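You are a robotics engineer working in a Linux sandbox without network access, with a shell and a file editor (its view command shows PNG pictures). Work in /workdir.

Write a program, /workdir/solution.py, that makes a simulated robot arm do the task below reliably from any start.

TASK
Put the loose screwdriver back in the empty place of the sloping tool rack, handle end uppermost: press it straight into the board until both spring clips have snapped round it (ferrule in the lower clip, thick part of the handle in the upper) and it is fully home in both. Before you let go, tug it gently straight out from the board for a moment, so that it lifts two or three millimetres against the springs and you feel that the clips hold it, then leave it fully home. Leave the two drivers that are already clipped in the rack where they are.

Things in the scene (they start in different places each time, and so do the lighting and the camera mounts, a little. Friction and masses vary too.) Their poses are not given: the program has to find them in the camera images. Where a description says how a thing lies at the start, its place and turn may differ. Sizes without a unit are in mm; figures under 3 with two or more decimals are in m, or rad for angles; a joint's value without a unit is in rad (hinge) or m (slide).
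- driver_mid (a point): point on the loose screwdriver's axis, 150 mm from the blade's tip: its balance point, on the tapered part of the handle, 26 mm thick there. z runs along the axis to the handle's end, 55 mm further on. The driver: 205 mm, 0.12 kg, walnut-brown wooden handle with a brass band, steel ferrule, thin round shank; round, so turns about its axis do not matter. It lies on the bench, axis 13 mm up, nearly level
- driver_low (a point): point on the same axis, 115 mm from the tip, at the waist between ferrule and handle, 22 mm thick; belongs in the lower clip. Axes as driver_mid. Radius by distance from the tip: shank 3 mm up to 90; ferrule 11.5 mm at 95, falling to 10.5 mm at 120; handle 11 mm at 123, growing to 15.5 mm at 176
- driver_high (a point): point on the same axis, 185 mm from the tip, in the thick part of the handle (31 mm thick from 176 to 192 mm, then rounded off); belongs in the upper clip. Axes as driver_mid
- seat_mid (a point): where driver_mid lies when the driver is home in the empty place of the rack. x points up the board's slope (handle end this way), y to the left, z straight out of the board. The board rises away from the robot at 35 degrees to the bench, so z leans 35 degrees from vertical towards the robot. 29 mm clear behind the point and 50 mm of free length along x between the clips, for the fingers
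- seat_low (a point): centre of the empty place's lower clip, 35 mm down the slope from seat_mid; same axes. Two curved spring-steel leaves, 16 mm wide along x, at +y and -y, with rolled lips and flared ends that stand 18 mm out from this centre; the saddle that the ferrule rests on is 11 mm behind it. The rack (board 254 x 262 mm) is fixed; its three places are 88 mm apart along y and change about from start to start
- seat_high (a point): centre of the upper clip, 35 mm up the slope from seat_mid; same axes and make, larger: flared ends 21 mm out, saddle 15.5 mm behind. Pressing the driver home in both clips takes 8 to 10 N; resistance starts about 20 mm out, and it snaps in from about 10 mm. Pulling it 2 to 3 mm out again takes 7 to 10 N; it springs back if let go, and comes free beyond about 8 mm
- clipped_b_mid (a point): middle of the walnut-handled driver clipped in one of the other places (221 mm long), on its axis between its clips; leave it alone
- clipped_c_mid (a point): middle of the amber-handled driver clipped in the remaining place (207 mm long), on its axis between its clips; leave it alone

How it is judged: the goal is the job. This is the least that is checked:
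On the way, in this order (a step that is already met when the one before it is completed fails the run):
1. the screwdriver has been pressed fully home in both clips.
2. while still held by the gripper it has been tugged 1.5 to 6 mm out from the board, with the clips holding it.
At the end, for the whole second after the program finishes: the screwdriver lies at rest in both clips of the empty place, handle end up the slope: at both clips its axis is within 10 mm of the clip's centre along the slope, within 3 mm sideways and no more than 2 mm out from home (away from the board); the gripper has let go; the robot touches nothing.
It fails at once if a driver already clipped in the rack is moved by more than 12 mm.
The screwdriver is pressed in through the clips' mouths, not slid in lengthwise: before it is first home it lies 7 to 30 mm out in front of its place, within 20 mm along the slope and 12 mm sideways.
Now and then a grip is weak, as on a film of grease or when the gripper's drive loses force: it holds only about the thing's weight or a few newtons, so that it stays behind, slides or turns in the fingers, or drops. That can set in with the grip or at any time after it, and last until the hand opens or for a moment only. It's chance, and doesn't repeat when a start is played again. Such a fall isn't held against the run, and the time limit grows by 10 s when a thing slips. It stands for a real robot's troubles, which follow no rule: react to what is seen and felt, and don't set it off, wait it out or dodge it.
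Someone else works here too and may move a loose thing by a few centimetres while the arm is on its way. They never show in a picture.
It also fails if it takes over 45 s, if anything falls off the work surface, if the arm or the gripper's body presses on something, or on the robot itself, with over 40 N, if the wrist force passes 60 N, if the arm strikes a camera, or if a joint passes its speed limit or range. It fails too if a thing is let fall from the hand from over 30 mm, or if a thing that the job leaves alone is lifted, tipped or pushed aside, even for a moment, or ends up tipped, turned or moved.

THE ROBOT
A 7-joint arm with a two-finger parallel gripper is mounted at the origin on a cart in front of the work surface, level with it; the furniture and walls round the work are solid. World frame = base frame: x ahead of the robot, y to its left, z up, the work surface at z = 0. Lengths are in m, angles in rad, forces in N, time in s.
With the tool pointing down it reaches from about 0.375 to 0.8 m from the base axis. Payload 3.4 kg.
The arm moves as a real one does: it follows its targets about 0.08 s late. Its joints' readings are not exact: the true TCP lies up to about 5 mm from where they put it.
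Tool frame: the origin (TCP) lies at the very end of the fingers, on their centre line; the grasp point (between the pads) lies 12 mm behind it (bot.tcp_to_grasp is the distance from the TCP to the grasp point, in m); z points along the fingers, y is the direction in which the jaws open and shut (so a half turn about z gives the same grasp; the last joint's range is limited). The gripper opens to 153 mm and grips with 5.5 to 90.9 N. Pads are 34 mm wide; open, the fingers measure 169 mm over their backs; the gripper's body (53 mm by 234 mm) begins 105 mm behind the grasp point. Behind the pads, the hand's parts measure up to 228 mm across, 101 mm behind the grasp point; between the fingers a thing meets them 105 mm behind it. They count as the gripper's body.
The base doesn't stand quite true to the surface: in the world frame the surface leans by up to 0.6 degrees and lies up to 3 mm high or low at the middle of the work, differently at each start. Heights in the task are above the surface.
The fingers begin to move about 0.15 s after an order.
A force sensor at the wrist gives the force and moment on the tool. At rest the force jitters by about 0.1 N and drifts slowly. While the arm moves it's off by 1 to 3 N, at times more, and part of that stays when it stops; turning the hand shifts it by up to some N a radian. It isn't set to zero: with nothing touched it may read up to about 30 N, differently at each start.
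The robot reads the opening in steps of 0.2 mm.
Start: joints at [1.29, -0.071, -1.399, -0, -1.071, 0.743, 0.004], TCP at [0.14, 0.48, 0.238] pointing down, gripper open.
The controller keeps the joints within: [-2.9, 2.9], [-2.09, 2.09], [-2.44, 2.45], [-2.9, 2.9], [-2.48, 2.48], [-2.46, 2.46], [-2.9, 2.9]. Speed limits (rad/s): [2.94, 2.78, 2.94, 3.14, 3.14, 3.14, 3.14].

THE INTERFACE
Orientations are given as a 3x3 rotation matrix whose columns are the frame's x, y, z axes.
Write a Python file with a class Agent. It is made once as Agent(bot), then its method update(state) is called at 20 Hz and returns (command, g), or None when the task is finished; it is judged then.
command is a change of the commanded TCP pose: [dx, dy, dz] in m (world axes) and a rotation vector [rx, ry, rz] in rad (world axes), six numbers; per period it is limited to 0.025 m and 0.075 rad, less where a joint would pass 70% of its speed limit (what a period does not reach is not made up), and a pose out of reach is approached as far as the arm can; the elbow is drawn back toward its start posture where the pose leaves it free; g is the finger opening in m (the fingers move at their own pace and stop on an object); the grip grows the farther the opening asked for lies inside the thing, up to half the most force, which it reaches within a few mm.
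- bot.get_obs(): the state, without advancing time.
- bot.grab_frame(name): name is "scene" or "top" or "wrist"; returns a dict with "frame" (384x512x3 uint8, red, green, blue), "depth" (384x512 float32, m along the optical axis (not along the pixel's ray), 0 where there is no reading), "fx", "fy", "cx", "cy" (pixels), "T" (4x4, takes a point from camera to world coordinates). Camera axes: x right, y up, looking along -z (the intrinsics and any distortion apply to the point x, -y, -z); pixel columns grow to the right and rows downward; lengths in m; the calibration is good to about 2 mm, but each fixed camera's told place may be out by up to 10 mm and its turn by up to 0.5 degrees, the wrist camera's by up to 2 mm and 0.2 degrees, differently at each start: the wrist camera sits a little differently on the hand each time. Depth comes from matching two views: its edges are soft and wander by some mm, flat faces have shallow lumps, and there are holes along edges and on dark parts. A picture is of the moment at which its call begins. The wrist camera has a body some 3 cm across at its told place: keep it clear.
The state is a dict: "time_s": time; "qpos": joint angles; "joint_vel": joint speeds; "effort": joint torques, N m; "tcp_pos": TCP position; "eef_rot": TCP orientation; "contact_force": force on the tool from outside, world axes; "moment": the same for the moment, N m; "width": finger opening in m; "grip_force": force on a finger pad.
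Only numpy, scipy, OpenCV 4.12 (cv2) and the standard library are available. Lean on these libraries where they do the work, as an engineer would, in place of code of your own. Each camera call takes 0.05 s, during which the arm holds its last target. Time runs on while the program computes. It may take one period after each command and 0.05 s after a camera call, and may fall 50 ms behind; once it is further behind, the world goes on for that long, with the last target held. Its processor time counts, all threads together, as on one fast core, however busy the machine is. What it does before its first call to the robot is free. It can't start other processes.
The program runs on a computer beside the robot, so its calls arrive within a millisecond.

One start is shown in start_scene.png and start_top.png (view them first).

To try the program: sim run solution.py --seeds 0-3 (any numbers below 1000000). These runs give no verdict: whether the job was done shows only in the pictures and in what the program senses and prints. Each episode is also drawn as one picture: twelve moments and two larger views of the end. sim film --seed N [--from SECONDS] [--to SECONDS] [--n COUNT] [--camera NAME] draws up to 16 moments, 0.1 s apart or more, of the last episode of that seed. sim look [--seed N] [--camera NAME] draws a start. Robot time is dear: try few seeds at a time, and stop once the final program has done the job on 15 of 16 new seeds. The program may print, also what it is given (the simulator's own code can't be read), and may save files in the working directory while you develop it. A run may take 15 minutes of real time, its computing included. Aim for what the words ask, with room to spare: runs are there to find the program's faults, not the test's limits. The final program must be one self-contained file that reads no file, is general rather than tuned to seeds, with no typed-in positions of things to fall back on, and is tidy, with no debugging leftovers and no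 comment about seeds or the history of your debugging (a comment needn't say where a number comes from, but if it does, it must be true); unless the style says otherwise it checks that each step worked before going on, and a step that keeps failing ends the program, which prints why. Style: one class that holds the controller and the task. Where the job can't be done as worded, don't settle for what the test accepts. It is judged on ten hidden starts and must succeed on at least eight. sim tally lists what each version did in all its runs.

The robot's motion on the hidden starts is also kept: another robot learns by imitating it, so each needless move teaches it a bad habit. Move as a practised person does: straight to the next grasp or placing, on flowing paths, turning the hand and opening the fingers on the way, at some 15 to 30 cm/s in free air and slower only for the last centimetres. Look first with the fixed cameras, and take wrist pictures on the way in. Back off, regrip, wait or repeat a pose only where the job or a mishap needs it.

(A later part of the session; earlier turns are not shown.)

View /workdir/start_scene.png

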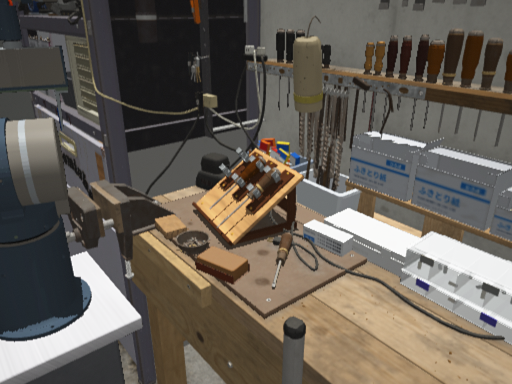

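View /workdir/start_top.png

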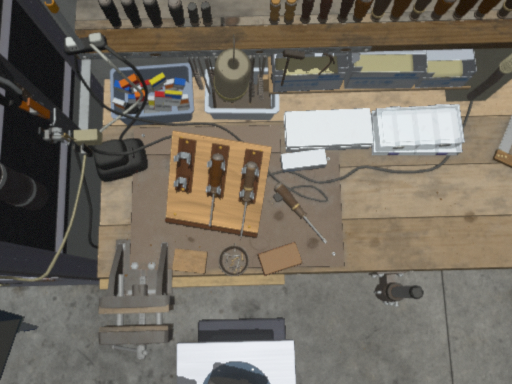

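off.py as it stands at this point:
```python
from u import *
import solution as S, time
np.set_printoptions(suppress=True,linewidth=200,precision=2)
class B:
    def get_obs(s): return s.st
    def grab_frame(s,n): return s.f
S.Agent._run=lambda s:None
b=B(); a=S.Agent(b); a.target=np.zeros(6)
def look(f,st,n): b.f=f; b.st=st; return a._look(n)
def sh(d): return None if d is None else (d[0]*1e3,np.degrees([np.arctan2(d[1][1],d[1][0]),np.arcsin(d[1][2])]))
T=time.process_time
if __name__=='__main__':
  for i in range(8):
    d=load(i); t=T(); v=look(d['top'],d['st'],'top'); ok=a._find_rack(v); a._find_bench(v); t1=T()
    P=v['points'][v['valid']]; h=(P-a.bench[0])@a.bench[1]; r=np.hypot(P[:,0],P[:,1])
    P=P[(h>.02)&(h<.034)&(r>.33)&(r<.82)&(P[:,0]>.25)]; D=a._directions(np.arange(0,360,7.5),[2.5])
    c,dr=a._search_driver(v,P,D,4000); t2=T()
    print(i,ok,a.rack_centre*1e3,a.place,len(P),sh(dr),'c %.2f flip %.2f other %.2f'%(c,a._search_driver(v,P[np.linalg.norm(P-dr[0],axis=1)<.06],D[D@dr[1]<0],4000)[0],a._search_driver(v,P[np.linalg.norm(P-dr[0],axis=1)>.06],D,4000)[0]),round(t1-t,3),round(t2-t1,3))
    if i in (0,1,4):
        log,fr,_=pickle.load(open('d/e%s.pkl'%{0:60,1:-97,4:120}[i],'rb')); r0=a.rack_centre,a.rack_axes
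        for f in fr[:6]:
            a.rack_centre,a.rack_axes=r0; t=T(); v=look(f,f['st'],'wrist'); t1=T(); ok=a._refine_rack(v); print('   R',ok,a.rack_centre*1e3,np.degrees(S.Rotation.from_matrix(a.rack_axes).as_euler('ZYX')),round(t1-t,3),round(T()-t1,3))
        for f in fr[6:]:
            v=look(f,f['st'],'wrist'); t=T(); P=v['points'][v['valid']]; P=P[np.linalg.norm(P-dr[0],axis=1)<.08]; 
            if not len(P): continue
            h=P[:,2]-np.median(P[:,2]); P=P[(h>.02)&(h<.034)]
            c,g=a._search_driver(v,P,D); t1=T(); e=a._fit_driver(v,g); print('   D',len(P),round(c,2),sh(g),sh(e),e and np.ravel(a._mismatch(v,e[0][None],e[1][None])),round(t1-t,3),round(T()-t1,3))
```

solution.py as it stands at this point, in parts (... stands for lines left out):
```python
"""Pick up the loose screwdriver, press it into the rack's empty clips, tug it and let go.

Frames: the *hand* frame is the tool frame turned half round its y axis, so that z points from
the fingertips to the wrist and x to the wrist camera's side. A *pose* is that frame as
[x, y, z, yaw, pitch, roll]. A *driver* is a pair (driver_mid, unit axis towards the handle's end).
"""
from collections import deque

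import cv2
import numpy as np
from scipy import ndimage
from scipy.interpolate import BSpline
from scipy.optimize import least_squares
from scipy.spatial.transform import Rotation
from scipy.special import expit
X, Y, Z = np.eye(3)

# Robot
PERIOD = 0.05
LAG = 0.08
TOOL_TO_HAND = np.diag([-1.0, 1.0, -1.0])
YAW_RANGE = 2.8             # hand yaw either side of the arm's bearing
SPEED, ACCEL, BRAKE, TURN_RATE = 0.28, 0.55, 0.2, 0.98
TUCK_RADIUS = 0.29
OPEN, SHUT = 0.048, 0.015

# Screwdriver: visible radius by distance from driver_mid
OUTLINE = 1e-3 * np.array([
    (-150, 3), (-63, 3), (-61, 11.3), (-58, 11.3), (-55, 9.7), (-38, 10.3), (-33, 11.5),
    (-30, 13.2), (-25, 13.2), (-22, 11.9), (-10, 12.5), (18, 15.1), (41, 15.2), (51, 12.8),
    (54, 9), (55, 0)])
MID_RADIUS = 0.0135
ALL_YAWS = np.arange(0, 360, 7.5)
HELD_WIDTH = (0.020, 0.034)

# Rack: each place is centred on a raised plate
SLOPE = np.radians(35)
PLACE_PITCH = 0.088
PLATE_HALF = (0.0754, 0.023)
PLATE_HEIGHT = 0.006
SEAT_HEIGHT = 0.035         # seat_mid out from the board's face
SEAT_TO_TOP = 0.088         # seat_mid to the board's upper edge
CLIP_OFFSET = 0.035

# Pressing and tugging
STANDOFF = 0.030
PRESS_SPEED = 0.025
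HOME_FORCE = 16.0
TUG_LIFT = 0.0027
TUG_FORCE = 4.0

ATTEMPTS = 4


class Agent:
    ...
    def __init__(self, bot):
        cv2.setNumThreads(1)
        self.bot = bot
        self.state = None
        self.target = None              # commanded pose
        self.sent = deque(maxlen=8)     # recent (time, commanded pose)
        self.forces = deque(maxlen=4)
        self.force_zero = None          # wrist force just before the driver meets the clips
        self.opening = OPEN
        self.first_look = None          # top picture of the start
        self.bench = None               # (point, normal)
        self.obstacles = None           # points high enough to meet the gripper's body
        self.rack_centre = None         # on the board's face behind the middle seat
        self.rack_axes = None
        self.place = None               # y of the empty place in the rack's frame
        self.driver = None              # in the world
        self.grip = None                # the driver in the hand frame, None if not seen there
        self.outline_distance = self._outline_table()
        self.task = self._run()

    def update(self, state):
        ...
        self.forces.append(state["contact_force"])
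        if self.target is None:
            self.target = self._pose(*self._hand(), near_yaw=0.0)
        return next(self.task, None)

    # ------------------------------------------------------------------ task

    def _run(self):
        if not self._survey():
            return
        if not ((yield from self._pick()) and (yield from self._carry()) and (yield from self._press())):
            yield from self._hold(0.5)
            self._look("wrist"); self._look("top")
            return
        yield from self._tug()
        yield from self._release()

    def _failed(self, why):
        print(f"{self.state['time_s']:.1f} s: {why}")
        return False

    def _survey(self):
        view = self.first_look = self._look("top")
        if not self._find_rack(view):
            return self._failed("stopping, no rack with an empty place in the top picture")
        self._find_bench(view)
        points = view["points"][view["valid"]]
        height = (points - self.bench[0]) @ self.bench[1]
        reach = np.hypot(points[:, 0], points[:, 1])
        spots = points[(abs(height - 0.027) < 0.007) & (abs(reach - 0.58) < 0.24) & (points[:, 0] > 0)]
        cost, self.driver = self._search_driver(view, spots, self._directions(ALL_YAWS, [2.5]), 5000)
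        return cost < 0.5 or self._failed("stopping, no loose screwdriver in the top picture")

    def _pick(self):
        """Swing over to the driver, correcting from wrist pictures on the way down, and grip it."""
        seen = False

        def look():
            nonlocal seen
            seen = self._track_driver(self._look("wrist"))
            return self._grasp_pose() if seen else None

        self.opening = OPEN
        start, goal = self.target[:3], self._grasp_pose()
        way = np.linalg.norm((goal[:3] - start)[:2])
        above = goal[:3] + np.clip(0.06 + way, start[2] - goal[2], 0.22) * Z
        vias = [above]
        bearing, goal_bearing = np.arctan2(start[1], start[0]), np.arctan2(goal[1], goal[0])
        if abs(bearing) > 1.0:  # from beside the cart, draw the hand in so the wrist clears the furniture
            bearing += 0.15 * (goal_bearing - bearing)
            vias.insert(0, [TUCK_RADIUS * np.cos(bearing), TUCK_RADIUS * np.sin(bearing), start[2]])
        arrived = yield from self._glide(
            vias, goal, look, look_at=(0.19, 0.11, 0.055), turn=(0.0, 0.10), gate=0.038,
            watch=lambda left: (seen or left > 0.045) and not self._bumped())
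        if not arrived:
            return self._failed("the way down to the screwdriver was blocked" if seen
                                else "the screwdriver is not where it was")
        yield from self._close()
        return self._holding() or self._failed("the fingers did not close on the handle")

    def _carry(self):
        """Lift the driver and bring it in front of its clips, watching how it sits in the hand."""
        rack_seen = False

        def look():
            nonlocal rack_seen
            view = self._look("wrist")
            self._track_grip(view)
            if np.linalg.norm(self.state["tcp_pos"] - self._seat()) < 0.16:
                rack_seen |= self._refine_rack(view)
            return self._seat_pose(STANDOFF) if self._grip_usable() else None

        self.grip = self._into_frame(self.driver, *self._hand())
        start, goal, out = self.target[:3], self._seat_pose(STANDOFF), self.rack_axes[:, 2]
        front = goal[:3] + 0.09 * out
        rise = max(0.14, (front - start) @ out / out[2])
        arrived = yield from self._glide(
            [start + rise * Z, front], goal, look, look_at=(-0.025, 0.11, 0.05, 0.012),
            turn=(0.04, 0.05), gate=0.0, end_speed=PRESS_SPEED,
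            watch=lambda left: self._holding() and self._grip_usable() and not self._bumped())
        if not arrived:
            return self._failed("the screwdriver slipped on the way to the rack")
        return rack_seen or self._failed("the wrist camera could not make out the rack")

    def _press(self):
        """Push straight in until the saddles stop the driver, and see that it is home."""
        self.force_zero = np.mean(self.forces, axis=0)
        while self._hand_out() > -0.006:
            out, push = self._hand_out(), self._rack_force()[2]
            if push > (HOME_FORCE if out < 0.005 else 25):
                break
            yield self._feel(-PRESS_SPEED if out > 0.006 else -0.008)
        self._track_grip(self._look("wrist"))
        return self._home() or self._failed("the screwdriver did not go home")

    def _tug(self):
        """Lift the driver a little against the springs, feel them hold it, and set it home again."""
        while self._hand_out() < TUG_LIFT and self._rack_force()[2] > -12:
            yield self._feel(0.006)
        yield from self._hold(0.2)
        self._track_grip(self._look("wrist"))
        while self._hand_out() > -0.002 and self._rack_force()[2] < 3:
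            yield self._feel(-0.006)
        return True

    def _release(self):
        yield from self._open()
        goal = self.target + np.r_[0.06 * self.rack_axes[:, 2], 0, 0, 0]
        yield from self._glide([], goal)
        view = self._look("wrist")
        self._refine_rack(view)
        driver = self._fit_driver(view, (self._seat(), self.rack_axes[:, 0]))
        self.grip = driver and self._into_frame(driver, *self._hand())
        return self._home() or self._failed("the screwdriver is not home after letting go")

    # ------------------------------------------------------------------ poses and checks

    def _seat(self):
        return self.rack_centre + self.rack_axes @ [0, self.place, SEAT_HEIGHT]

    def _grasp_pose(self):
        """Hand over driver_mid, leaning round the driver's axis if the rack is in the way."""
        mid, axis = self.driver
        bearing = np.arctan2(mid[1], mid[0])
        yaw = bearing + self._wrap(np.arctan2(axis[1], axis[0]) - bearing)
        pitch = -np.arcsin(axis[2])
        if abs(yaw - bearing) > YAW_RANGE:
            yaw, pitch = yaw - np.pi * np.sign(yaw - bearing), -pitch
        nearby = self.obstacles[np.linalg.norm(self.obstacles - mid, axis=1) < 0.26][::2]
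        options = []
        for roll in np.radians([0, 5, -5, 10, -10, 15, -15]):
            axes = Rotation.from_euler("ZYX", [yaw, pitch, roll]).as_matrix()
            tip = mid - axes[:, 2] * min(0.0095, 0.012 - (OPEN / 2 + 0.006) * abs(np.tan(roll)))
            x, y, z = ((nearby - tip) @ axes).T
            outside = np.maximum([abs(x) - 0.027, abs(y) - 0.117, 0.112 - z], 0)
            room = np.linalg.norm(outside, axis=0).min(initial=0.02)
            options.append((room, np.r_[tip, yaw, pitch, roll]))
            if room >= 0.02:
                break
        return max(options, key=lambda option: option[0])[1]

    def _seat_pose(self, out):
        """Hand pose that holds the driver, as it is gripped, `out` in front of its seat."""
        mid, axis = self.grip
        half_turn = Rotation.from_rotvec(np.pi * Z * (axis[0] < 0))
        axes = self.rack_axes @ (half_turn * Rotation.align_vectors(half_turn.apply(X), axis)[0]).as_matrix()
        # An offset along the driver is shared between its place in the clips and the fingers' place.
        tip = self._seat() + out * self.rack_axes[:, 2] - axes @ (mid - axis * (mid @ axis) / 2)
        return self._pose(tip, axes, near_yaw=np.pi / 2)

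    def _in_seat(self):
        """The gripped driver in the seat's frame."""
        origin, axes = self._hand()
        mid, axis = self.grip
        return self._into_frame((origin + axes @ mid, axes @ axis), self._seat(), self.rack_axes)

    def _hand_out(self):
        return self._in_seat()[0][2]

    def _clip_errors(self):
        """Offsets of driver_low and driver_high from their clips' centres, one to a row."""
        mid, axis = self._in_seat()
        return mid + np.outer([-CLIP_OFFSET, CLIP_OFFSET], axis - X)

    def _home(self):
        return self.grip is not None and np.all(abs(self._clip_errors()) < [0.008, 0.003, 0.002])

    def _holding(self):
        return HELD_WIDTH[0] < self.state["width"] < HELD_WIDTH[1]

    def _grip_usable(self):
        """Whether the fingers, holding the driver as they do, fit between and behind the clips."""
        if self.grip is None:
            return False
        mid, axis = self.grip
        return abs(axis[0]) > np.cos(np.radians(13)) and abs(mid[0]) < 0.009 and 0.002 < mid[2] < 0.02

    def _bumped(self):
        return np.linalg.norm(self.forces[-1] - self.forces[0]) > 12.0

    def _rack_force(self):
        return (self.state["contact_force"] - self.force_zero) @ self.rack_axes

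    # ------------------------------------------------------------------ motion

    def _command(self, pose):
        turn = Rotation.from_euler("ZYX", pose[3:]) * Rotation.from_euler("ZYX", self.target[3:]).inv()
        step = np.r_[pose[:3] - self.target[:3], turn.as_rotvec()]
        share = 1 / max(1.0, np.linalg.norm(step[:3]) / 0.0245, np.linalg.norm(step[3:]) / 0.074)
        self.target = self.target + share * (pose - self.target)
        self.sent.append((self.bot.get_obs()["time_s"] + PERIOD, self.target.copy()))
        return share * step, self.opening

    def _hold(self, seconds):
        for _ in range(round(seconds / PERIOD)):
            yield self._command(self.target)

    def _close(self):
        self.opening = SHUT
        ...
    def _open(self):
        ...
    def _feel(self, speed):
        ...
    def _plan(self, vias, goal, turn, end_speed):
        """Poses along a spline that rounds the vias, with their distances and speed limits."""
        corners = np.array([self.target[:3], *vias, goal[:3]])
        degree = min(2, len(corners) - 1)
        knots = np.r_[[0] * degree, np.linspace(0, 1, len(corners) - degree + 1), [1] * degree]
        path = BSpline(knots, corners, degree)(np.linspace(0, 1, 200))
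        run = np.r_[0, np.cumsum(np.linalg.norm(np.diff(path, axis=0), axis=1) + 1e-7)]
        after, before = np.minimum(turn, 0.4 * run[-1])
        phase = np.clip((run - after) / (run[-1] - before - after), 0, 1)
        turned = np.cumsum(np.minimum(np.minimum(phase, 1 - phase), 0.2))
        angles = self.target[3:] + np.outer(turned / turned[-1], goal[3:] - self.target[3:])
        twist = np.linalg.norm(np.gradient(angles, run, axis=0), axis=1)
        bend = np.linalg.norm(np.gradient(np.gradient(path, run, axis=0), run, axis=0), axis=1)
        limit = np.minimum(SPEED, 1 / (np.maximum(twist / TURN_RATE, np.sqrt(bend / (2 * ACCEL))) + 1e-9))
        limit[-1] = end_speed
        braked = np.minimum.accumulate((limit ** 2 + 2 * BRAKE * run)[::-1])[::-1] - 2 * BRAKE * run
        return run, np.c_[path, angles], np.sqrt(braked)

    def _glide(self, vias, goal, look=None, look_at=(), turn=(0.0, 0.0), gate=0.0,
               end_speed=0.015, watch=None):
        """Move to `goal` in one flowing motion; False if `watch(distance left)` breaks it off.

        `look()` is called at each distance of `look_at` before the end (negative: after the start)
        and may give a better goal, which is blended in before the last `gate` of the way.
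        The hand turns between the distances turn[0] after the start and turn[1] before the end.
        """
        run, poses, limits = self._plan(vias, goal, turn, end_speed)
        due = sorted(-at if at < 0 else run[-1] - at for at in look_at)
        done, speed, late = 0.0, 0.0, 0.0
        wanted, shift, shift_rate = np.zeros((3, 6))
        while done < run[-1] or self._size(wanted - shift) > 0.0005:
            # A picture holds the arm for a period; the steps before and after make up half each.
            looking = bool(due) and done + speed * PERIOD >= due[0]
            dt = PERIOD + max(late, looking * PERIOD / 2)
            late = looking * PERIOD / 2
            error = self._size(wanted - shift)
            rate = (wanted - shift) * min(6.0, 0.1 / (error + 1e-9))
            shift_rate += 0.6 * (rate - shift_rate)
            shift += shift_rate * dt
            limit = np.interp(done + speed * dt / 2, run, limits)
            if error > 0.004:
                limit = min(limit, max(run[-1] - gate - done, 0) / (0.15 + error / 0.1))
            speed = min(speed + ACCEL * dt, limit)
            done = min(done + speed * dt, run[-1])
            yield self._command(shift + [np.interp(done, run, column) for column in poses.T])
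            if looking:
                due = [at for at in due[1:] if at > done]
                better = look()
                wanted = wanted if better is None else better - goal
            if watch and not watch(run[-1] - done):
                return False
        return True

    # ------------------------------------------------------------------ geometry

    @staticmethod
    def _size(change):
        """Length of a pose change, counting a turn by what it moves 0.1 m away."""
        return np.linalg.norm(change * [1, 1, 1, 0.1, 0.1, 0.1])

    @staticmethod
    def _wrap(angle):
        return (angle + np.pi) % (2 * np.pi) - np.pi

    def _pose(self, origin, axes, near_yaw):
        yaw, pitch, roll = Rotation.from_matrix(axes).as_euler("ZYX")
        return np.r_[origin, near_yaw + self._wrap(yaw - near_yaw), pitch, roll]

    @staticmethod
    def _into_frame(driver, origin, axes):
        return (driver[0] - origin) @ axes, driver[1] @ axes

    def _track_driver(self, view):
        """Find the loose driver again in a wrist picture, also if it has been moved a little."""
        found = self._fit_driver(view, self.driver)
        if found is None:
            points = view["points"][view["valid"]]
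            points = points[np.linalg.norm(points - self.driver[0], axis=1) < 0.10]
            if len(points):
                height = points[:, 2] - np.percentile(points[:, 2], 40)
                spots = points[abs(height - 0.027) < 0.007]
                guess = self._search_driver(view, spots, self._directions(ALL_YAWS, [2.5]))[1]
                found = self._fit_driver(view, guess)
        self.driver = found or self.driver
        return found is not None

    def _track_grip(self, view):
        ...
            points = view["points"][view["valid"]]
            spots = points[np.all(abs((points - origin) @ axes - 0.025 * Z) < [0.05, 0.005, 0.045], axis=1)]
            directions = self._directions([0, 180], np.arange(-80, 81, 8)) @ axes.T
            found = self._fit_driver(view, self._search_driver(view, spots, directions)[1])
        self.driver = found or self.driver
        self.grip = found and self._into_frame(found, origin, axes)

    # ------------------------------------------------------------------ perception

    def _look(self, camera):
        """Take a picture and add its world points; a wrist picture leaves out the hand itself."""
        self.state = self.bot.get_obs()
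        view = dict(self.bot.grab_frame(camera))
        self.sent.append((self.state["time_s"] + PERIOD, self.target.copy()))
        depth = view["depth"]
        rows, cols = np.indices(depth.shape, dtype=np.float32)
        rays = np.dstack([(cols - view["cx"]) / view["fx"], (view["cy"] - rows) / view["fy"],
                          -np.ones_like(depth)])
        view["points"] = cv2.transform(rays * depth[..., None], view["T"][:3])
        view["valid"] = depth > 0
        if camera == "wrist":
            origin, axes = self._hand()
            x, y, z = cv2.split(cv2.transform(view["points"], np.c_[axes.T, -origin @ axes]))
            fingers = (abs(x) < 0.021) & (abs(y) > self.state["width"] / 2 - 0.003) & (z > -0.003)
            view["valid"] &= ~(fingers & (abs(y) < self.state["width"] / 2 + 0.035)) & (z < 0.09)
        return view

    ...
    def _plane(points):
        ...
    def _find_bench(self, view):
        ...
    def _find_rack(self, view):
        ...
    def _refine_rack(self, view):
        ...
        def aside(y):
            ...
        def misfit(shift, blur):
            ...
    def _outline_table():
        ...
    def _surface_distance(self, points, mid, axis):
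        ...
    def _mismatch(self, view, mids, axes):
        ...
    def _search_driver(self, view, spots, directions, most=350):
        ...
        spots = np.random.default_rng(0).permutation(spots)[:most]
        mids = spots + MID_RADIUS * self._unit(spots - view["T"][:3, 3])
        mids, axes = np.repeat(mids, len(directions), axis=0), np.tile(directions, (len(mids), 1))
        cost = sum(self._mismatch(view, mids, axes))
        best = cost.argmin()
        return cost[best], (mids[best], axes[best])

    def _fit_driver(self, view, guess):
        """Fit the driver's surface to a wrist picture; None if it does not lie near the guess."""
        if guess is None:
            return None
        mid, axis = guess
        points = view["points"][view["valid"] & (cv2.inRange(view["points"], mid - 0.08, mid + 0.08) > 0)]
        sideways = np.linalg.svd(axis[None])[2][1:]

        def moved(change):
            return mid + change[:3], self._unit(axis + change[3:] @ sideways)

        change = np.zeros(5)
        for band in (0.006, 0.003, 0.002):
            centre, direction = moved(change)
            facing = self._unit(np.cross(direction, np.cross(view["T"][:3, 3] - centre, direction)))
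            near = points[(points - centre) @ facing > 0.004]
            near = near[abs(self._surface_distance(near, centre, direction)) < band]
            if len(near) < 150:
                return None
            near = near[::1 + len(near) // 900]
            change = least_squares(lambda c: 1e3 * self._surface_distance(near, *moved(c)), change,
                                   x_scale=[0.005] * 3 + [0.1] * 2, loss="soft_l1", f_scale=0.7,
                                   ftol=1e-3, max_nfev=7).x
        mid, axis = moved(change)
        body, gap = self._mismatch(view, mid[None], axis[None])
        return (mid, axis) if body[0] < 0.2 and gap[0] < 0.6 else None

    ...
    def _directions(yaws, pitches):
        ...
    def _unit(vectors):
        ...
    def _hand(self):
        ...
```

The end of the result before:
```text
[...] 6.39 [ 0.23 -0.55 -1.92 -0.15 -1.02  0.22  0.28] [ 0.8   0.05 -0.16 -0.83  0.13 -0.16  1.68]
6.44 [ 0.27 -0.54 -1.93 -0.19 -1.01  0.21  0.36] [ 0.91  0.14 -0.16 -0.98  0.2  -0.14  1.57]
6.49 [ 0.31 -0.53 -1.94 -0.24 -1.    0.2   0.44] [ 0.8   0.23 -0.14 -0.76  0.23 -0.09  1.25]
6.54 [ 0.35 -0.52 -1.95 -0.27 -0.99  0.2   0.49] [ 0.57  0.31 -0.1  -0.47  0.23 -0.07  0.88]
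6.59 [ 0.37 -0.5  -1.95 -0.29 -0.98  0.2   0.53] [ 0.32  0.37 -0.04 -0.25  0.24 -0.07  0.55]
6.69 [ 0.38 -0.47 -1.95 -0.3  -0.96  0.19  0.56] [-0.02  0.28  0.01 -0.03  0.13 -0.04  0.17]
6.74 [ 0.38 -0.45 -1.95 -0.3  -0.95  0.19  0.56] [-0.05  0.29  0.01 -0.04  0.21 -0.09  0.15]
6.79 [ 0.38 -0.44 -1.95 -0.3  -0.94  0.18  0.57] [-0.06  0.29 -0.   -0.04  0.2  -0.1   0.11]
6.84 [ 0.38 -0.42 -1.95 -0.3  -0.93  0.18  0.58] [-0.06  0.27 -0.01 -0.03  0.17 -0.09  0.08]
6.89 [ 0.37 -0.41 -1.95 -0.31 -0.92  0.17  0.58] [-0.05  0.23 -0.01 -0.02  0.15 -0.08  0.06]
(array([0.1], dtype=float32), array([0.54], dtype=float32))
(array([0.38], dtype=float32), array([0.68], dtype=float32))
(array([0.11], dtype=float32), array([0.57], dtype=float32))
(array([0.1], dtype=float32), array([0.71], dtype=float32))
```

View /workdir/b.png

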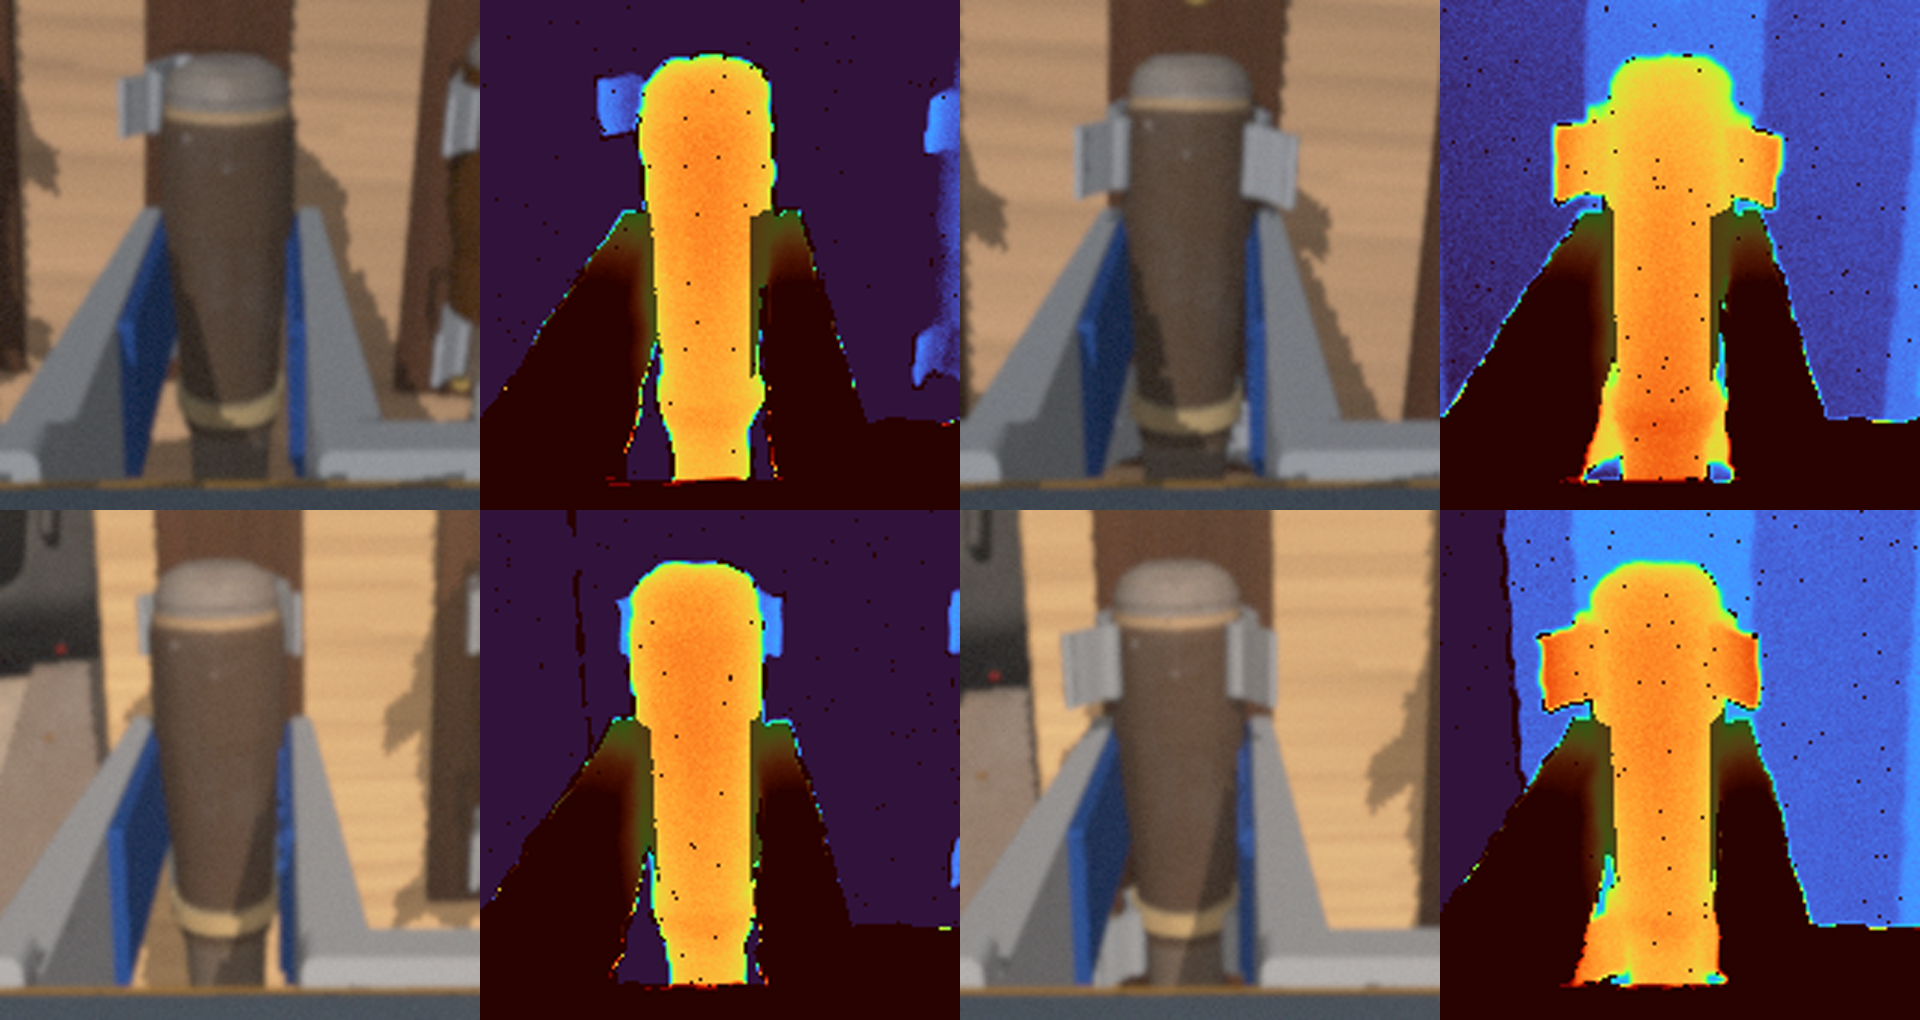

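```bash
cd /workdir; cat > ed.py <<'E'
s=open('solution.py').read()
def rep(a,b):
    global s
    assert s.count(a)==1,(s.count(a),a)
    s=s.replace(a,b)
def span(a,b,new):
    global s
    i=s.index(a); j=s.index(b,i); s=s[:i]+new+s[j:]
def save(): open('solution.py','w').write(s)
E
cat > e1.py <<'E'
from ed import *
span("    def _run(self):","    # ------------------------------------------------------------------ poses",'''    def _run(self):
        """Each step checks its own result and names the next; None ends the program."""
        step = self._survey()
        while step:
            step = yield from step()

    def _mishap(self, why, remedy=None):
        """Report a failed step and return the remedy, unless there is none or it keeps failing."""
        self.mishaps[why] += 1
        if self.mishaps[why] >= ATTEMPTS:
            remedy = None
        print(f"{self.state['time_s']:.1f} s: {why}" + ("" if remedy else "; giving up"))
        return remedy

    def _survey(self):
        view = self._look("top")
        if not self._find_rack(view):
            return self._mishap("no rack with an empty place in the top picture")
        self._find_bench(view)
        cost, self.driver = self._spot_driver(view, [LYING_PITCH])
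        if cost > SURE_COST:
            cost, self.driver = min((cost, self.driver), self._spot_driver(self._look("scene"), [LYING_PITCH]),
                                    key=lambda match: match[0])
        return self._pick if cost < FAIR_COST else self._mishap("no loose screwdriver in sight")

    def _pick(self):
        """Swing over to the driver, correcting from wrist pictures on the way down, and grip it."""
        seen = False

        def look():
            nonlocal seen
            seen = self._track_driver(self._look("wrist"))
            return self._grasp_pose(self.driver) if seen else None

        self.opening = OPEN
        goal = self._grasp_pose(self.driver)
        arrived = yield from self._glide(
            self._way_down(goal), goal, look, look_at=(0.19, 0.11, 0.05), turn=(0.04, 0.10),
            gate=0.035, watch=lambda left: seen or left > 0.045)
        if not seen:
            return self._mishap("the screwdriver is not where it was", self._find_again)
        if not arrived:
            return self._mishap("the hand met something on its way down", self._find_again)
        yield from self._close()
        if not self._firm():
            yield from self._open()
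            return self._mishap("the fingers have no firm hold of the handle", self._pick)
        self.rest = self.rest or self.driver
        self.grip = self._into_frame(self.driver, *self._hand())
        self.handle_side = np.sign(self.grip[1][0])
        return self._carry

    def _carry(self):
        """Lift the driver and bring it in front of its clips, watching how it sits in the hand."""
        rack_seen = False

        def look():
            nonlocal rack_seen
            view = self._look("wrist")
            self._track_grip(view)
            if np.linalg.norm(self.state["tcp_pos"] - self._seat()) < 0.16:
                rack_seen |= self._refine_rack(view)
            return self._seat_pose(STANDOFF) if self._grip_usable() else None

        start, goal, out = self.target[:3], self._seat_pose(STANDOFF), self.rack_axes[:, 2]
        front = goal[:3] + 0.09 * out
        rise = max(0.15 - start[2], (front - start) @ out / out[2], 0.0)
        arrived = yield from self._glide(
            [start + rise * Z, front], goal, look, look_at=(-0.03, 0.26, 0.11, 0.05, 0.012),
            turn=(0.04, 0.05), end_speed=PRESS_SPEED,
            watch=lambda left: self._firm() and self._grip_usable())
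        if not arrived:
            return self._mishap("the screwdriver slipped or caught on the way", self._set_down)
        if not rack_seen:
            return self._mishap("the wrist camera could not make out the rack", self._carry)
        self.force_zero = np.mean(self.forces, axis=0)
        return self._press

    def _press(self):
        """Push straight in until the saddles stop the driver, and see that it is home."""
        for force in (HOME_FORCE, MOST_FORCE):
            while self._grip_usable() and (out := self._out()) > -0.002:
                if self._rack_force()[2] > (force if out < 0.003 else MOST_FORCE):
                    break
                yield self._feel(-np.clip(3.0 * out, 0.005, PRESS_SPEED))
                if out > 0.012 >= self._out():     # the clips resist most here, so a weak grip shows
                    self._track_grip(self._look("wrist"))
            self._track_grip(self._look("wrist"))
            if self._home() and self._rack_force()[2] > HOME_FORCE / 2:
                return self._tug
        return self._mishap("the screwdriver could not be pressed home",
                            self._regrip if self._clipped() else self._set_down)

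    def _tug(self):
        """Lift the driver a little against the springs, feel them hold it, and set it home again."""
        home, hand_home, out = self._out(), self.state["tcp_pos"], self.rack_axes[:, 2]
        while ((left := TUG_TRAVEL - (self.target[:3] - hand_home) @ out) > 1e-5
               and self._rack_force()[2] > -MOST_TUG):
            yield self._feel(min(TUG_SPEED, left / PERIOD))
        yield from self._hold(0.35)
        pull = -self._rack_force()[2]
        self._track_grip(self._look("wrist"))
        lift = self._out() - home if self.grip else 0.0
        while (left := (self.target[:3] - hand_home) @ out) > 1e-5 and self._rack_force()[2] < 3.0:
            yield self._feel(-min(TUG_SPEED, left / PERIOD))
        if pull < LEAST_TUG or lift < LEAST_LIFT:
            return self._mishap("the tug did not lift the screwdriver against the springs", self._regrip)
        print(f"tugged {1e3 * lift:.1f} mm out; the clips held with {pull:.1f} N")
        return self._let_go

    def _let_go(self):
        """Open, draw straight back, and see that the driver has stayed home."""
        yield from self._open()
        yield from self._glide([], self._moved(0.06 * self.rack_axes[:, 2]))
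        view = self._look("wrist")
        self._refine_rack(view)
        driver = self._fit_driver(view, (self._seat(), self.rack_axes[:, 0]))
        self.grip = driver and self._into_frame(driver, *self._hand())
        if not self._home():
            return self._mishap("the screwdriver is not home after letting go", self._find_again)
        print("done: the screwdriver is home in both clips")
        return None

    # ------------------------------------------------------------------ remedies

    def _regrip(self):
        """Take a fresh hold while the clips keep the driver."""
        yield from self._open()
        self._track_grip(self._look("wrist"))
        if self.grip:
            yield from self._glide([], self._moved((self.grip[0][2] - GRIP_DEPTH) * self.rack_axes[:, 2]))
            yield from self._hold(0.2)
            self.force_zero = self.state["contact_force"]
            yield from self._close()
            self._track_grip(self._look("wrist"))
        return self._press

    def _set_down(self):
        """Lay a badly held driver back where it was picked up, so as to grip it afresh."""
        def touch_down():
            """Hand pose at which a drooping blade's tip just reaches the spot where it lay."""
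            droop = np.arcsin(max(self.grip[1][2], 0.0)) if self.grip else np.radians(80)
            swing = TIP_TO_MID * (np.sin(droop) * Z - (1 - np.cos(droop)) * self.rest[1])
            return lying + np.r_[swing + 0.008 * Z, 0, 0, 0]

        def look():
            self._track_grip(self._look("wrist"))
            return touch_down()

        lying = self._grasp_pose(self.rest, self.handle_side)
        if self._holding():
            goal = look()
            yield from self._glide(self._way_down(goal), goal, look, look_at=(0.12, 0.05),
                                   turn=(0.06, 0.05), gate=0.02, watch=lambda left: self._holding())
        if self._holding():
            corner = lying[:3] + 0.8 * (self.target[2] - lying[2]) * Z
            yield from self._glide([corner], lying, watch=lambda left: self._holding())
        if not self._holding():
            return self._find_again
        if self.target[2] - lying[2] > 0.015:
            return self._mishap("the screwdriver could not be laid down", self._set_down)
        yield from self._open()
        self.driver = self.rest
        return self._pick if self._track_driver(self._look("wrist")) else self._find_again

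    def _find_again(self):
        """Look for a driver that has fallen or gone; move the arm aside only if it may hide it."""
        yield from self._open()
        self.grip = None
        for hidden in (False, True):
            if hidden:
                aside = np.array([0.36, 0.12, 0.28, 0, 0, 0])
                yield from self._glide([self._clear_point(0.25)], aside, turn=(0.08, 0.0))
            view = self._look("wrist")
            if self._track_driver(view):
                return self._pick
            found = self._fit_driver(view, self._spot_driver(view, ANY_PITCH)[1], LOOSE_GAP)
            if found is None:
                cost, found = min((self._spot_driver(self._look(camera), ANY_PITCH)
                                   for camera in ("top", "scene")), key=lambda match: match[0])
                if cost > (FAIR_COST if hidden else SURE_COST):
                    continue
            self.driver = found
            return self._pick
        return self._mishap("the screwdriver is nowhere to be seen")

''')
span("    def _grasp_pose(self):","        nearby =",'''    def _grasp_pose(self, driver, handle_side=None):
        """Hand over driver_mid, leaning round the driver's axis if the rack is in the way."""
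        mid, axis = driver
        bearing = np.arctan2(mid[1], mid[0])
        if handle_side is None:
            handle_side = 1 if abs(self._wrap(np.arctan2(axis[1], axis[0]) - bearing)) < YAW_RANGE else -1
        axis = handle_side * axis
        yaw, pitch = bearing + self._wrap(np.arctan2(axis[1], axis[0]) - bearing), -np.arcsin(axis[2])
''')
rep("min(0.0095, 0.012","min(GRIP_DEPTH, 0.012")
rep("    def _in_seat(self):",'''    def _moved(self, shift):
        return self.target + np.r_[shift, 0, 0, 0]

    def _clear_point(self, height):
        """Where the hand gets to by drawing back along its fingers to at least this height."""
        back = self._hand()[1][:, 2]
        at_rack = np.linalg.norm(self.target[:3] - self._seat()) < 0.08
        return self.target[:3] + back * max((height - self.target[2]) / back[2], 0.1 * at_rack)

    def _way_down(self, goal):
        """Corners of a path that comes down on `goal` from above; the farther, the higher."""
        start = self.target[:3]
        way = np.linalg.norm((goal[:3] - start)[:2]) + 0.05 * abs(goal[3] - self.target[3])
        if way < 0.01:
            return [np.r_[goal[:2], (start[2] + goal[2]) / 2]]
        above = np.r_[goal[:2], max(start[2], goal[2] + 0.05, min(goal[2] + 0.06 + way, 0.23))]
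        bearing = np.arctan2(start[1], start[0])
        if abs(bearing) < 1.0:
            return [self._clear_point(above[2]), above]
        # From beside the cart, draw the hand in as it swings, so that the wrist clears the furniture.
        bearing += 0.15 * (np.arctan2(goal[1], goal[0]) - bearing)
        return [[TUCK_RADIUS * np.cos(bearing), TUCK_RADIUS * np.sin(bearing), start[2]], above]

    def _in_seat(self):''')
rep("def _hand_out(self):","def _out(self):")
rep("[0.008, 0.003, 0.002])\n",'''[0.008, 0.003, 0.0017])

    def _clipped(self):
        """Whether at least one clip has snapped round the driver."""
        return self.grip is not None and np.all(abs(self._clip_errors()) < 0.008, axis=1).any()
''')
rep("    def _grip_usable(self):",'''    def _firm(self):
        return self._holding() and self.state["grip_force"] > FIRM_GRIP

    def _grip_usable(self):''')
rep("np.radians(13)) and abs(mid[0]) < 0.009 and 0.002 < mid[2] < 0.02","np.radians(15)) and abs(mid[0]) < 0.009 and 0.001 < mid[2] < 0.022")
span("    def _bumped(self):","    def _rack_force","")
span("    def _command(self, pose):","        turn = Rot",'''    def _command(self, pose):
        now = self.bot.get_obs()["time_s"]
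        self.sent.append((now, self.target))
''')
rep('''self.sent.append((self.bot.get_obs()["time_s"] + PERIOD, self.target.copy()))
        return share * step, self.opening
''','''self.sent.append((now + 0.99 * PERIOD, self.target))
        return share * step, self.opening

    def _resync(self):
        """Take back from the target whatever the controller dropped of earlier steps."""
        times, poses = map(np.array, zip(*self.sent))
        early, expected, late = (self._between(self.state["time_s"] - LAG + dt, times, poses)
                                 for dt in (-0.07, 0.0, 0.07))
        error = self._pose(*self._hand(), near_yaw=self.target[3]) - expected
        if self._size(error) > 0.002 + 0.3 * self._size(late - early):
            self.target = self.target + error / 2
            self.sent = deque(zip(times, poses + error / 2), self.sent.maxlen)

    def _joint_bound_speed(self, before):
        """Hand speed at which, moving as it has since `before`, the fastest joint is at its share."""
        moved = np.linalg.norm(self.state["tcp_pos"] - before["tcp_pos"])
        seconds = np.max(abs(self.state["qpos"] - before["qpos"]) / JOINT_SPEED)
        return moved / seconds if moved > 0.002 else SPEED
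''')
rep("        limit[-1] = end_speed\n","        limit[-1] = min(limit[-1], end_speed)\n")
rep("""        limit = np.minimum(SPEED, 1 / (np.maximum(twist / TURN_RATE, np.sqrt(bend / (2 * ACCEL))) + 1e-9))
""","""        limit = np.clip(np.sqrt(2 * ACCEL / (bend + 1e-6)), 0.02, SPEED)
        limit = np.minimum(limit, TURN_RATE / (twist + 1e-6))
""")
span("    def _glide(self","    # ------------------------------------------------------------------ geometry",'''    def _glide(self, vias, goal, look=None, look_at=(), turn=(0.0, 0.0), gate=0.0,
               end_speed=0.015, watch=None):
        """Move to `goal` in one flowing motion; False on a bump or if `watch(distance left)` fails.

        `look()` is called at each distance of `look_at` before the end (negative: after the start)
        and may give a better goal, which is blended in before the last `gate` of the way.
        The hand turns between the distances turn[0] after the start and turn[1] before the end.
        """
        run, poses, limits = self._plan(vias, goal, turn, end_speed)
        due = sorted(-at if at < 0 else run[-1] - at for at in look_at)
        done, speed, late, joint_bound, going = 0.0, 0.0, 0.0, SPEED, True
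        wanted, shift, shift_rate = np.zeros((3, 6))
        free_force = self.state["contact_force"]
        while done < run[-1] or self._size(wanted - shift) > 0.0005:
            # A picture holds the arm for a period; the steps before and after make up half each.
            looking = going and bool(due) and done + speed * PERIOD >= due[0]
            dt = PERIOD + max(late, looking * PERIOD / 2)
            late = looking * PERIOD / 2
            error = self._size(wanted - shift)
            shift_rate += 0.6 * ((wanted - shift) * min(6.0, 0.1 / (error + 1e-9)) - shift_rate)
            shift += shift_rate * dt
            limit = min(np.interp(done + speed * dt / 2, run, limits), joint_bound) * going
            if error > 0.004:
                limit = min(limit, max(run[-1] - gate - done, 0) / (0.15 + error / 0.1))
            speed = np.clip(limit, speed - HARD_BRAKE * dt, speed + ACCEL * dt)
            done = min(done + speed * dt, run[-1])
            pose, before = shift + self._between(done, run, poses), self.state
            yield self._command(pose)
            self._resync()
            joint_bound = self._joint_bound_speed(before)
            heading = self._unit(pose[:3] - before["tcp_pos"])
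            if (free_force - self.state["contact_force"]) @ heading > BUMP_FORCE:
                self.state = before
                yield self._command(self._pose(*self._hand(), near_yaw=self.target[3]))
                return False
            if looking:
                due = [at for at in due[1:] if at > done + 0.02]
                better = look()
                wanted = wanted if better is None else better - goal
            going = going and (watch is None or bool(watch(run[-1] - done)))
            if not going and speed < HARD_BRAKE * PERIOD:
                break
        return going

''')
rep("    @staticmethod\n    def _wrap",'''    @staticmethod
    def _between(at, marks, poses):
        return np.array([np.interp(at, marks, column) for column in poses.T])

    @staticmethod
    def _wrap''')
import ed
i=ed.s.index("    @staticmethod\n    def _directions"); tail=ed.s[i:]; ed.s=ed.s[:i]
span("    def _track_driver","    # ------------------------------------------------------------------ perception",tail+"\n")
ed.s+='''    def _spot_driver(self, view, pitches, near=None):
        """Search the narrow raised things within reach, but for the two drivers in the rack."""
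        depth = cv2.medianBlur(view["depth"], 3)
        across = int(0.06 * view["fx"] / np.median(depth[view["valid"]])) | 1
        raised = cv2.morphologyEx(depth, cv2.MORPH_BLACKHAT, np.ones((across, across), np.uint8))
        spots = view["points"][view["valid"] & (raised > 0.012)]
        height = (spots - self.bench[0]) @ self.bench[1]
        x, y, z = ((spots - self.rack_centre) @ self.rack_axes).T
        place = PLACE_PITCH * np.clip(np.round(y / PLACE_PITCH), -1, 1)
        racked = (place != self.place) & (abs(y - place) < 0.03) & (abs(x) < 0.08) & (z > 0)
        keep = (~racked & (height > 0.018) & (height < (0.22 if len(pitches) > 1 else 0.038))
                & (spots[:, 0] > 0.25) & (abs(np.hypot(spots[:, 0], spots[:, 1]) - 0.57) < 0.23))
        if near is not None:
            keep &= np.linalg.norm(spots - near, axis=1) < 0.1
        return self._search_driver(view, spots[keep], self._directions(np.arange(0, 360, 7.5), pitches),
                                   1500 if near is None else 350)

    def _track_driver(self, view):
        """Find the loose driver again in a wrist picture, also if it has been moved a little."""
        found = self._fit_driver(view, self.driver, LOOSE_GAP)
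        if found is None or np.linalg.norm(found[0] - self.driver[0]) > 0.003:
            guess = self._spot_driver(view, [LYING_PITCH], near=self.driver[0])[1]
            fits = filter(None, [found, self._fit_driver(view, guess, LOOSE_GAP)])
            found = min(fits, default=None,
                        key=lambda fit: sum(self._mismatch(view, fit[0][None], fit[1][None])))
        self.driver = found or self.driver
        return found is not None

    def _track_grip(self, view):
        """Measure how the driver sits between the fingers."""
        origin, axes = self._hand()
        found = self.grip and self._fit_driver(view, (origin + axes @ self.grip[0], axes @ self.grip[1]))
        if found is None:
            points = view["points"][view["valid"]]
            between = np.all(abs((points - origin) @ axes - 0.025 * Z) < [0.05, 0.005, 0.045], axis=1)
            directions = self._directions([0], np.arange(-64, 97, 8)) * [self.handle_side, 1, 1]
            found = self._fit_driver(view, self._search_driver(view, points[between], directions @ axes.T)[1])
        self.driver = found or self.driver
        self.grip = found and self._into_frame(found, origin, axes)
'''
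rep('''        self.sent.append((self.state["time_s"] + PERIOD, self.target.copy()))\n''','')
rep("def _fit_driver(self, view, guess):","def _fit_driver(self, view, guess, most_gap=1.0):")
rep("body[0] < 0.2 and gap[0] < 0.6","body[0] < 0.25 and gap[0] <= most_gap")
rep("from collections import deque","from collections import Counter, deque")
rep("deque(maxlen=8)     #","deque(maxlen=12)    #")
rep("        self.first_look = None          # top picture of the start\n","")
rep("        self.outline_distance =","""        self.handle_side = 1            # +1: the handle's end points along the hand's x
        self.rest = None                # the driver as it lay on the bench
        self.mishaps = Counter()
        self.outline_distance =""")
rep("SPEED, ACCEL, BRAKE, TURN_RATE = 0.28, 0.55, 0.2, 0.98","""SPEED, TURN_RATE = 0.28, 0.98
ACCEL, BRAKE, HARD_BRAKE = 0.55, 0.2, 1.2
JOINT_SPEED = 0.44 * np.array([2.94, 2.78, 2.94, 3.14, 3.14, 3.14, 3.14])
BUMP_FORCE = 15.0""")
rep("OPEN, SHUT = 0.048, 0.015\n","OPEN, SHUT = 0.048, 0.015\nGRIP_DEPTH = 0.0095         # driver's axis behind the fingertips\nFIRM_GRIP = 15.0\n")
rep("ALL_YAWS = np.arange(0, 360, 7.5)\n","TIP_TO_MID = 0.15\n")
rep("HELD_WIDTH = (0.020, 0.034)\n","""HELD_WIDTH = (0.018, 0.034)
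LYING_PITCH, ANY_PITCH = 2.5, (-30, -14, 2.5, 18, 35)       # degrees
SURE_COST, FAIR_COST, LOOSE_GAP = 0.3, 0.45, 0.45           # bounds on the depth mismatch
""")
span("HOME_FORCE =","\nATTEMPTS","""HOME_FORCE, MOST_FORCE = 9.0, 24.0
TUG_SPEED = 0.008
TUG_TRAVEL = 0.0033         # of the hand's target; arm and pads give a little of it
LEAST_LIFT = 0.0018
LEAST_TUG, MOST_TUG = 4.0, 13.0
""")
save()
E
python3 e1.py; cat > off2.py <<'E'
from off import *
for i in range(8):
    d=load(i); v=look(d['top'],d['st'],'top'); a._find_rack(v); a._find_bench(v)
    for cam in('top','scene'):
      for p in ([2.5],S.ANY_PITCH):
        v=look(d[cam],d['st'],cam); t=T(); c,dr=a._spot_driver(v,p); t=T()-t
        v['valid']&=np.linalg.norm(v['points']-dr[0],axis=2)>.07; c2,d2=a._spot_driver(v,p)
        print(i,cam,len(p),'%.2f'%c,*sh(dr),'other %.2f'%c2,d2[0],'%.2fs'%t)
E
export OMP_NUM_THREADS=1 OPENBLAS_NUM_THREADS=1; python3 off2.py
```

```text
0 top 1 0.24 [ 533.26 -100.91   16.62] [60.   2.5] other 0.41 [0.37 0.12 0.01] 0.06s
0 top 5 0.18 [ 521.93 -115.09   15.33] [-120.  -14.] other 0.39 [0.27 0.3  0.1 ] 0.32s
0 scene 1 0.35 [ 346.06 -142.13   32.4 ] [-82.5   2.5] other 0.39 [ 0.63 -0.22  0.03] 0.03s
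0 scene 5 0.35 [633.2  -34.03 124.29] [-7.5 35. ] other 0.33 [ 0.69 -0.3   0.04] 0.14s
1 top 1 0.13 [ 487.21 -231.11    6.73] [-97.5   2.5] other 0.45 [ 0.38 -0.11  0.02] 0.03s
1 top 5 0.17 [ 492.63 -231.02    9.05] [-105.     2.5] other 0.36 [0.35 0.21 0.04] 0.14s
1 scene 1 0.30 [ 352.59 -141.7    24.77] [-75.    2.5] other 0.34 [ 0.64 -0.24  0.02] 0.03s
1 scene 5 0.31 [ 638.97 -218.08   26.62] [-75.    2.5] other 0.30 [ 0.35 -0.13  0.02] 0.14s
2 top 1 0.21 [ 499.62 -154.02   18.08] [37.5  2.5] other 0.41 [ 0.38 -0.1   0.03] 0.03s
2 top 5 0.32 [ 499.48 -156.87   18.38] [30.   2.5] other 0.41 [ 0.36 -0.15  0.03] 0.14s
2 scene 1 0.28 [ 339.86 -122.13   18.29] [97.5  2.5] other 0.33 [ 0.59 -0.2   0.02] 0.03s
2 scene 5 0.35 [598.65 -64.54 117.7 ] [ 0. 35.] other 0.39 [ 0.51 -0.05  0.05] 0.14s
3 top 1 0.28 [ 529.83 -300.18   17.98] [-15.    2.5] other 0.39 [ 0.36 -0.18  0.02] 0.03s
3 top 5 0.21 [ 521.84 -297.68   13.66] [-15.    2.5] other 0.43 [ 0.61 -0.21  0.03] 0.29s
3 scene 1 0.33 [ 349.16 -132.24   16.42] [-75.    2.5] other 0.37 [ 0.6  -0.22  0.02] 0.03s
3 scene 5 0.31 [654.99 -65.51 119.05] [ 7.5 35. ] other 0.29 [ 0.55 -0.06  0.04] 0.15s
4 top 1 0.20 [ 531.59 -203.97    5.5 ] [127.5   2.5] other 0.44 [ 0.35 -0.16  0.01] 0.03s
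4 top 5 0.28 [ 539.93 -207.12    6.81] [120.    2.5] other 0.39 [0.78 0.   0.05] 0.15s
4 scene 1 0.33 [ 530.69 -196.42   21.72] [120.    2.5] other 0.35 [ 0.35 -0.17  0.03] 0.03s
4 scene 5 0.30 [506.41 -83.63  54.83] [ 0. 35.] other 0.22 [ 0.61 -0.21  0.03] 0.13s
5 top 1 0.15 [ 501.25 -232.67    5.76] [97.5  2.5] other 0.43 [ 0.36 -0.14  0.02] 0.03s
5 top 5 0.28 [ 501.29 -244.48    3.71] [97.5  2.5] other 0.37 [0.28 0.31 0.09] 0.14s
5 scene 1 0.23 [ 509.88 -233.78   10.21] [97.5  2.5] other 0.37 [ 0.34 -0.12  0.02] 0.03s
5 scene 5 0.32 [788.73 -91.08  61.52] [-82.5   2.5] other 0.23 [ 0.51 -0.23  0.01] 0.29s
6 top 1 0.26 [ 517.99 -294.69   19.26] [-7.5  2.5] other 0.43 [0.36 0.11 0.01] 0.03s
6 top 5 0.21 [ 521.03 -289.18   17.61] [-7.5  2.5] other 0.38 [0.34 0.19 0.06] 0.14s
6 scene 1 0.17 [ 527.29 -286.09   19.21] [-7.5  2.5] other 0.18 [ 0.63 -0.2   0.03] 0.03s
6 scene 5 0.12 [ 521.94 -284.92   21.18] [-7.5  2.5] other 0.31 [ 0.64 -0.22  0.03] 0.14s
7 top 1 0.20 [ 540.61 -240.39   16.72] [-112.5    2.5] other 0.49 [ 0.36 -0.1   0.02] 0.03s
7 top 5 0.32 [ 544.03 -229.41   14.4 ] [-112.5    2.5] other 0.36 [0.26 0.31 0.1 ] 0.14s
7 scene 1 0.27 [ 526.15 -252.8    15.96] [-97.5   2.5] other 0.35 [ 0.61 -0.18  0.03] 0.03s
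7 scene 5 0.27 [526.67 -44.45  51.08] [ 0. 35.] other 0.38 [ 0.52 -0.26  0.01] 0.14s
```

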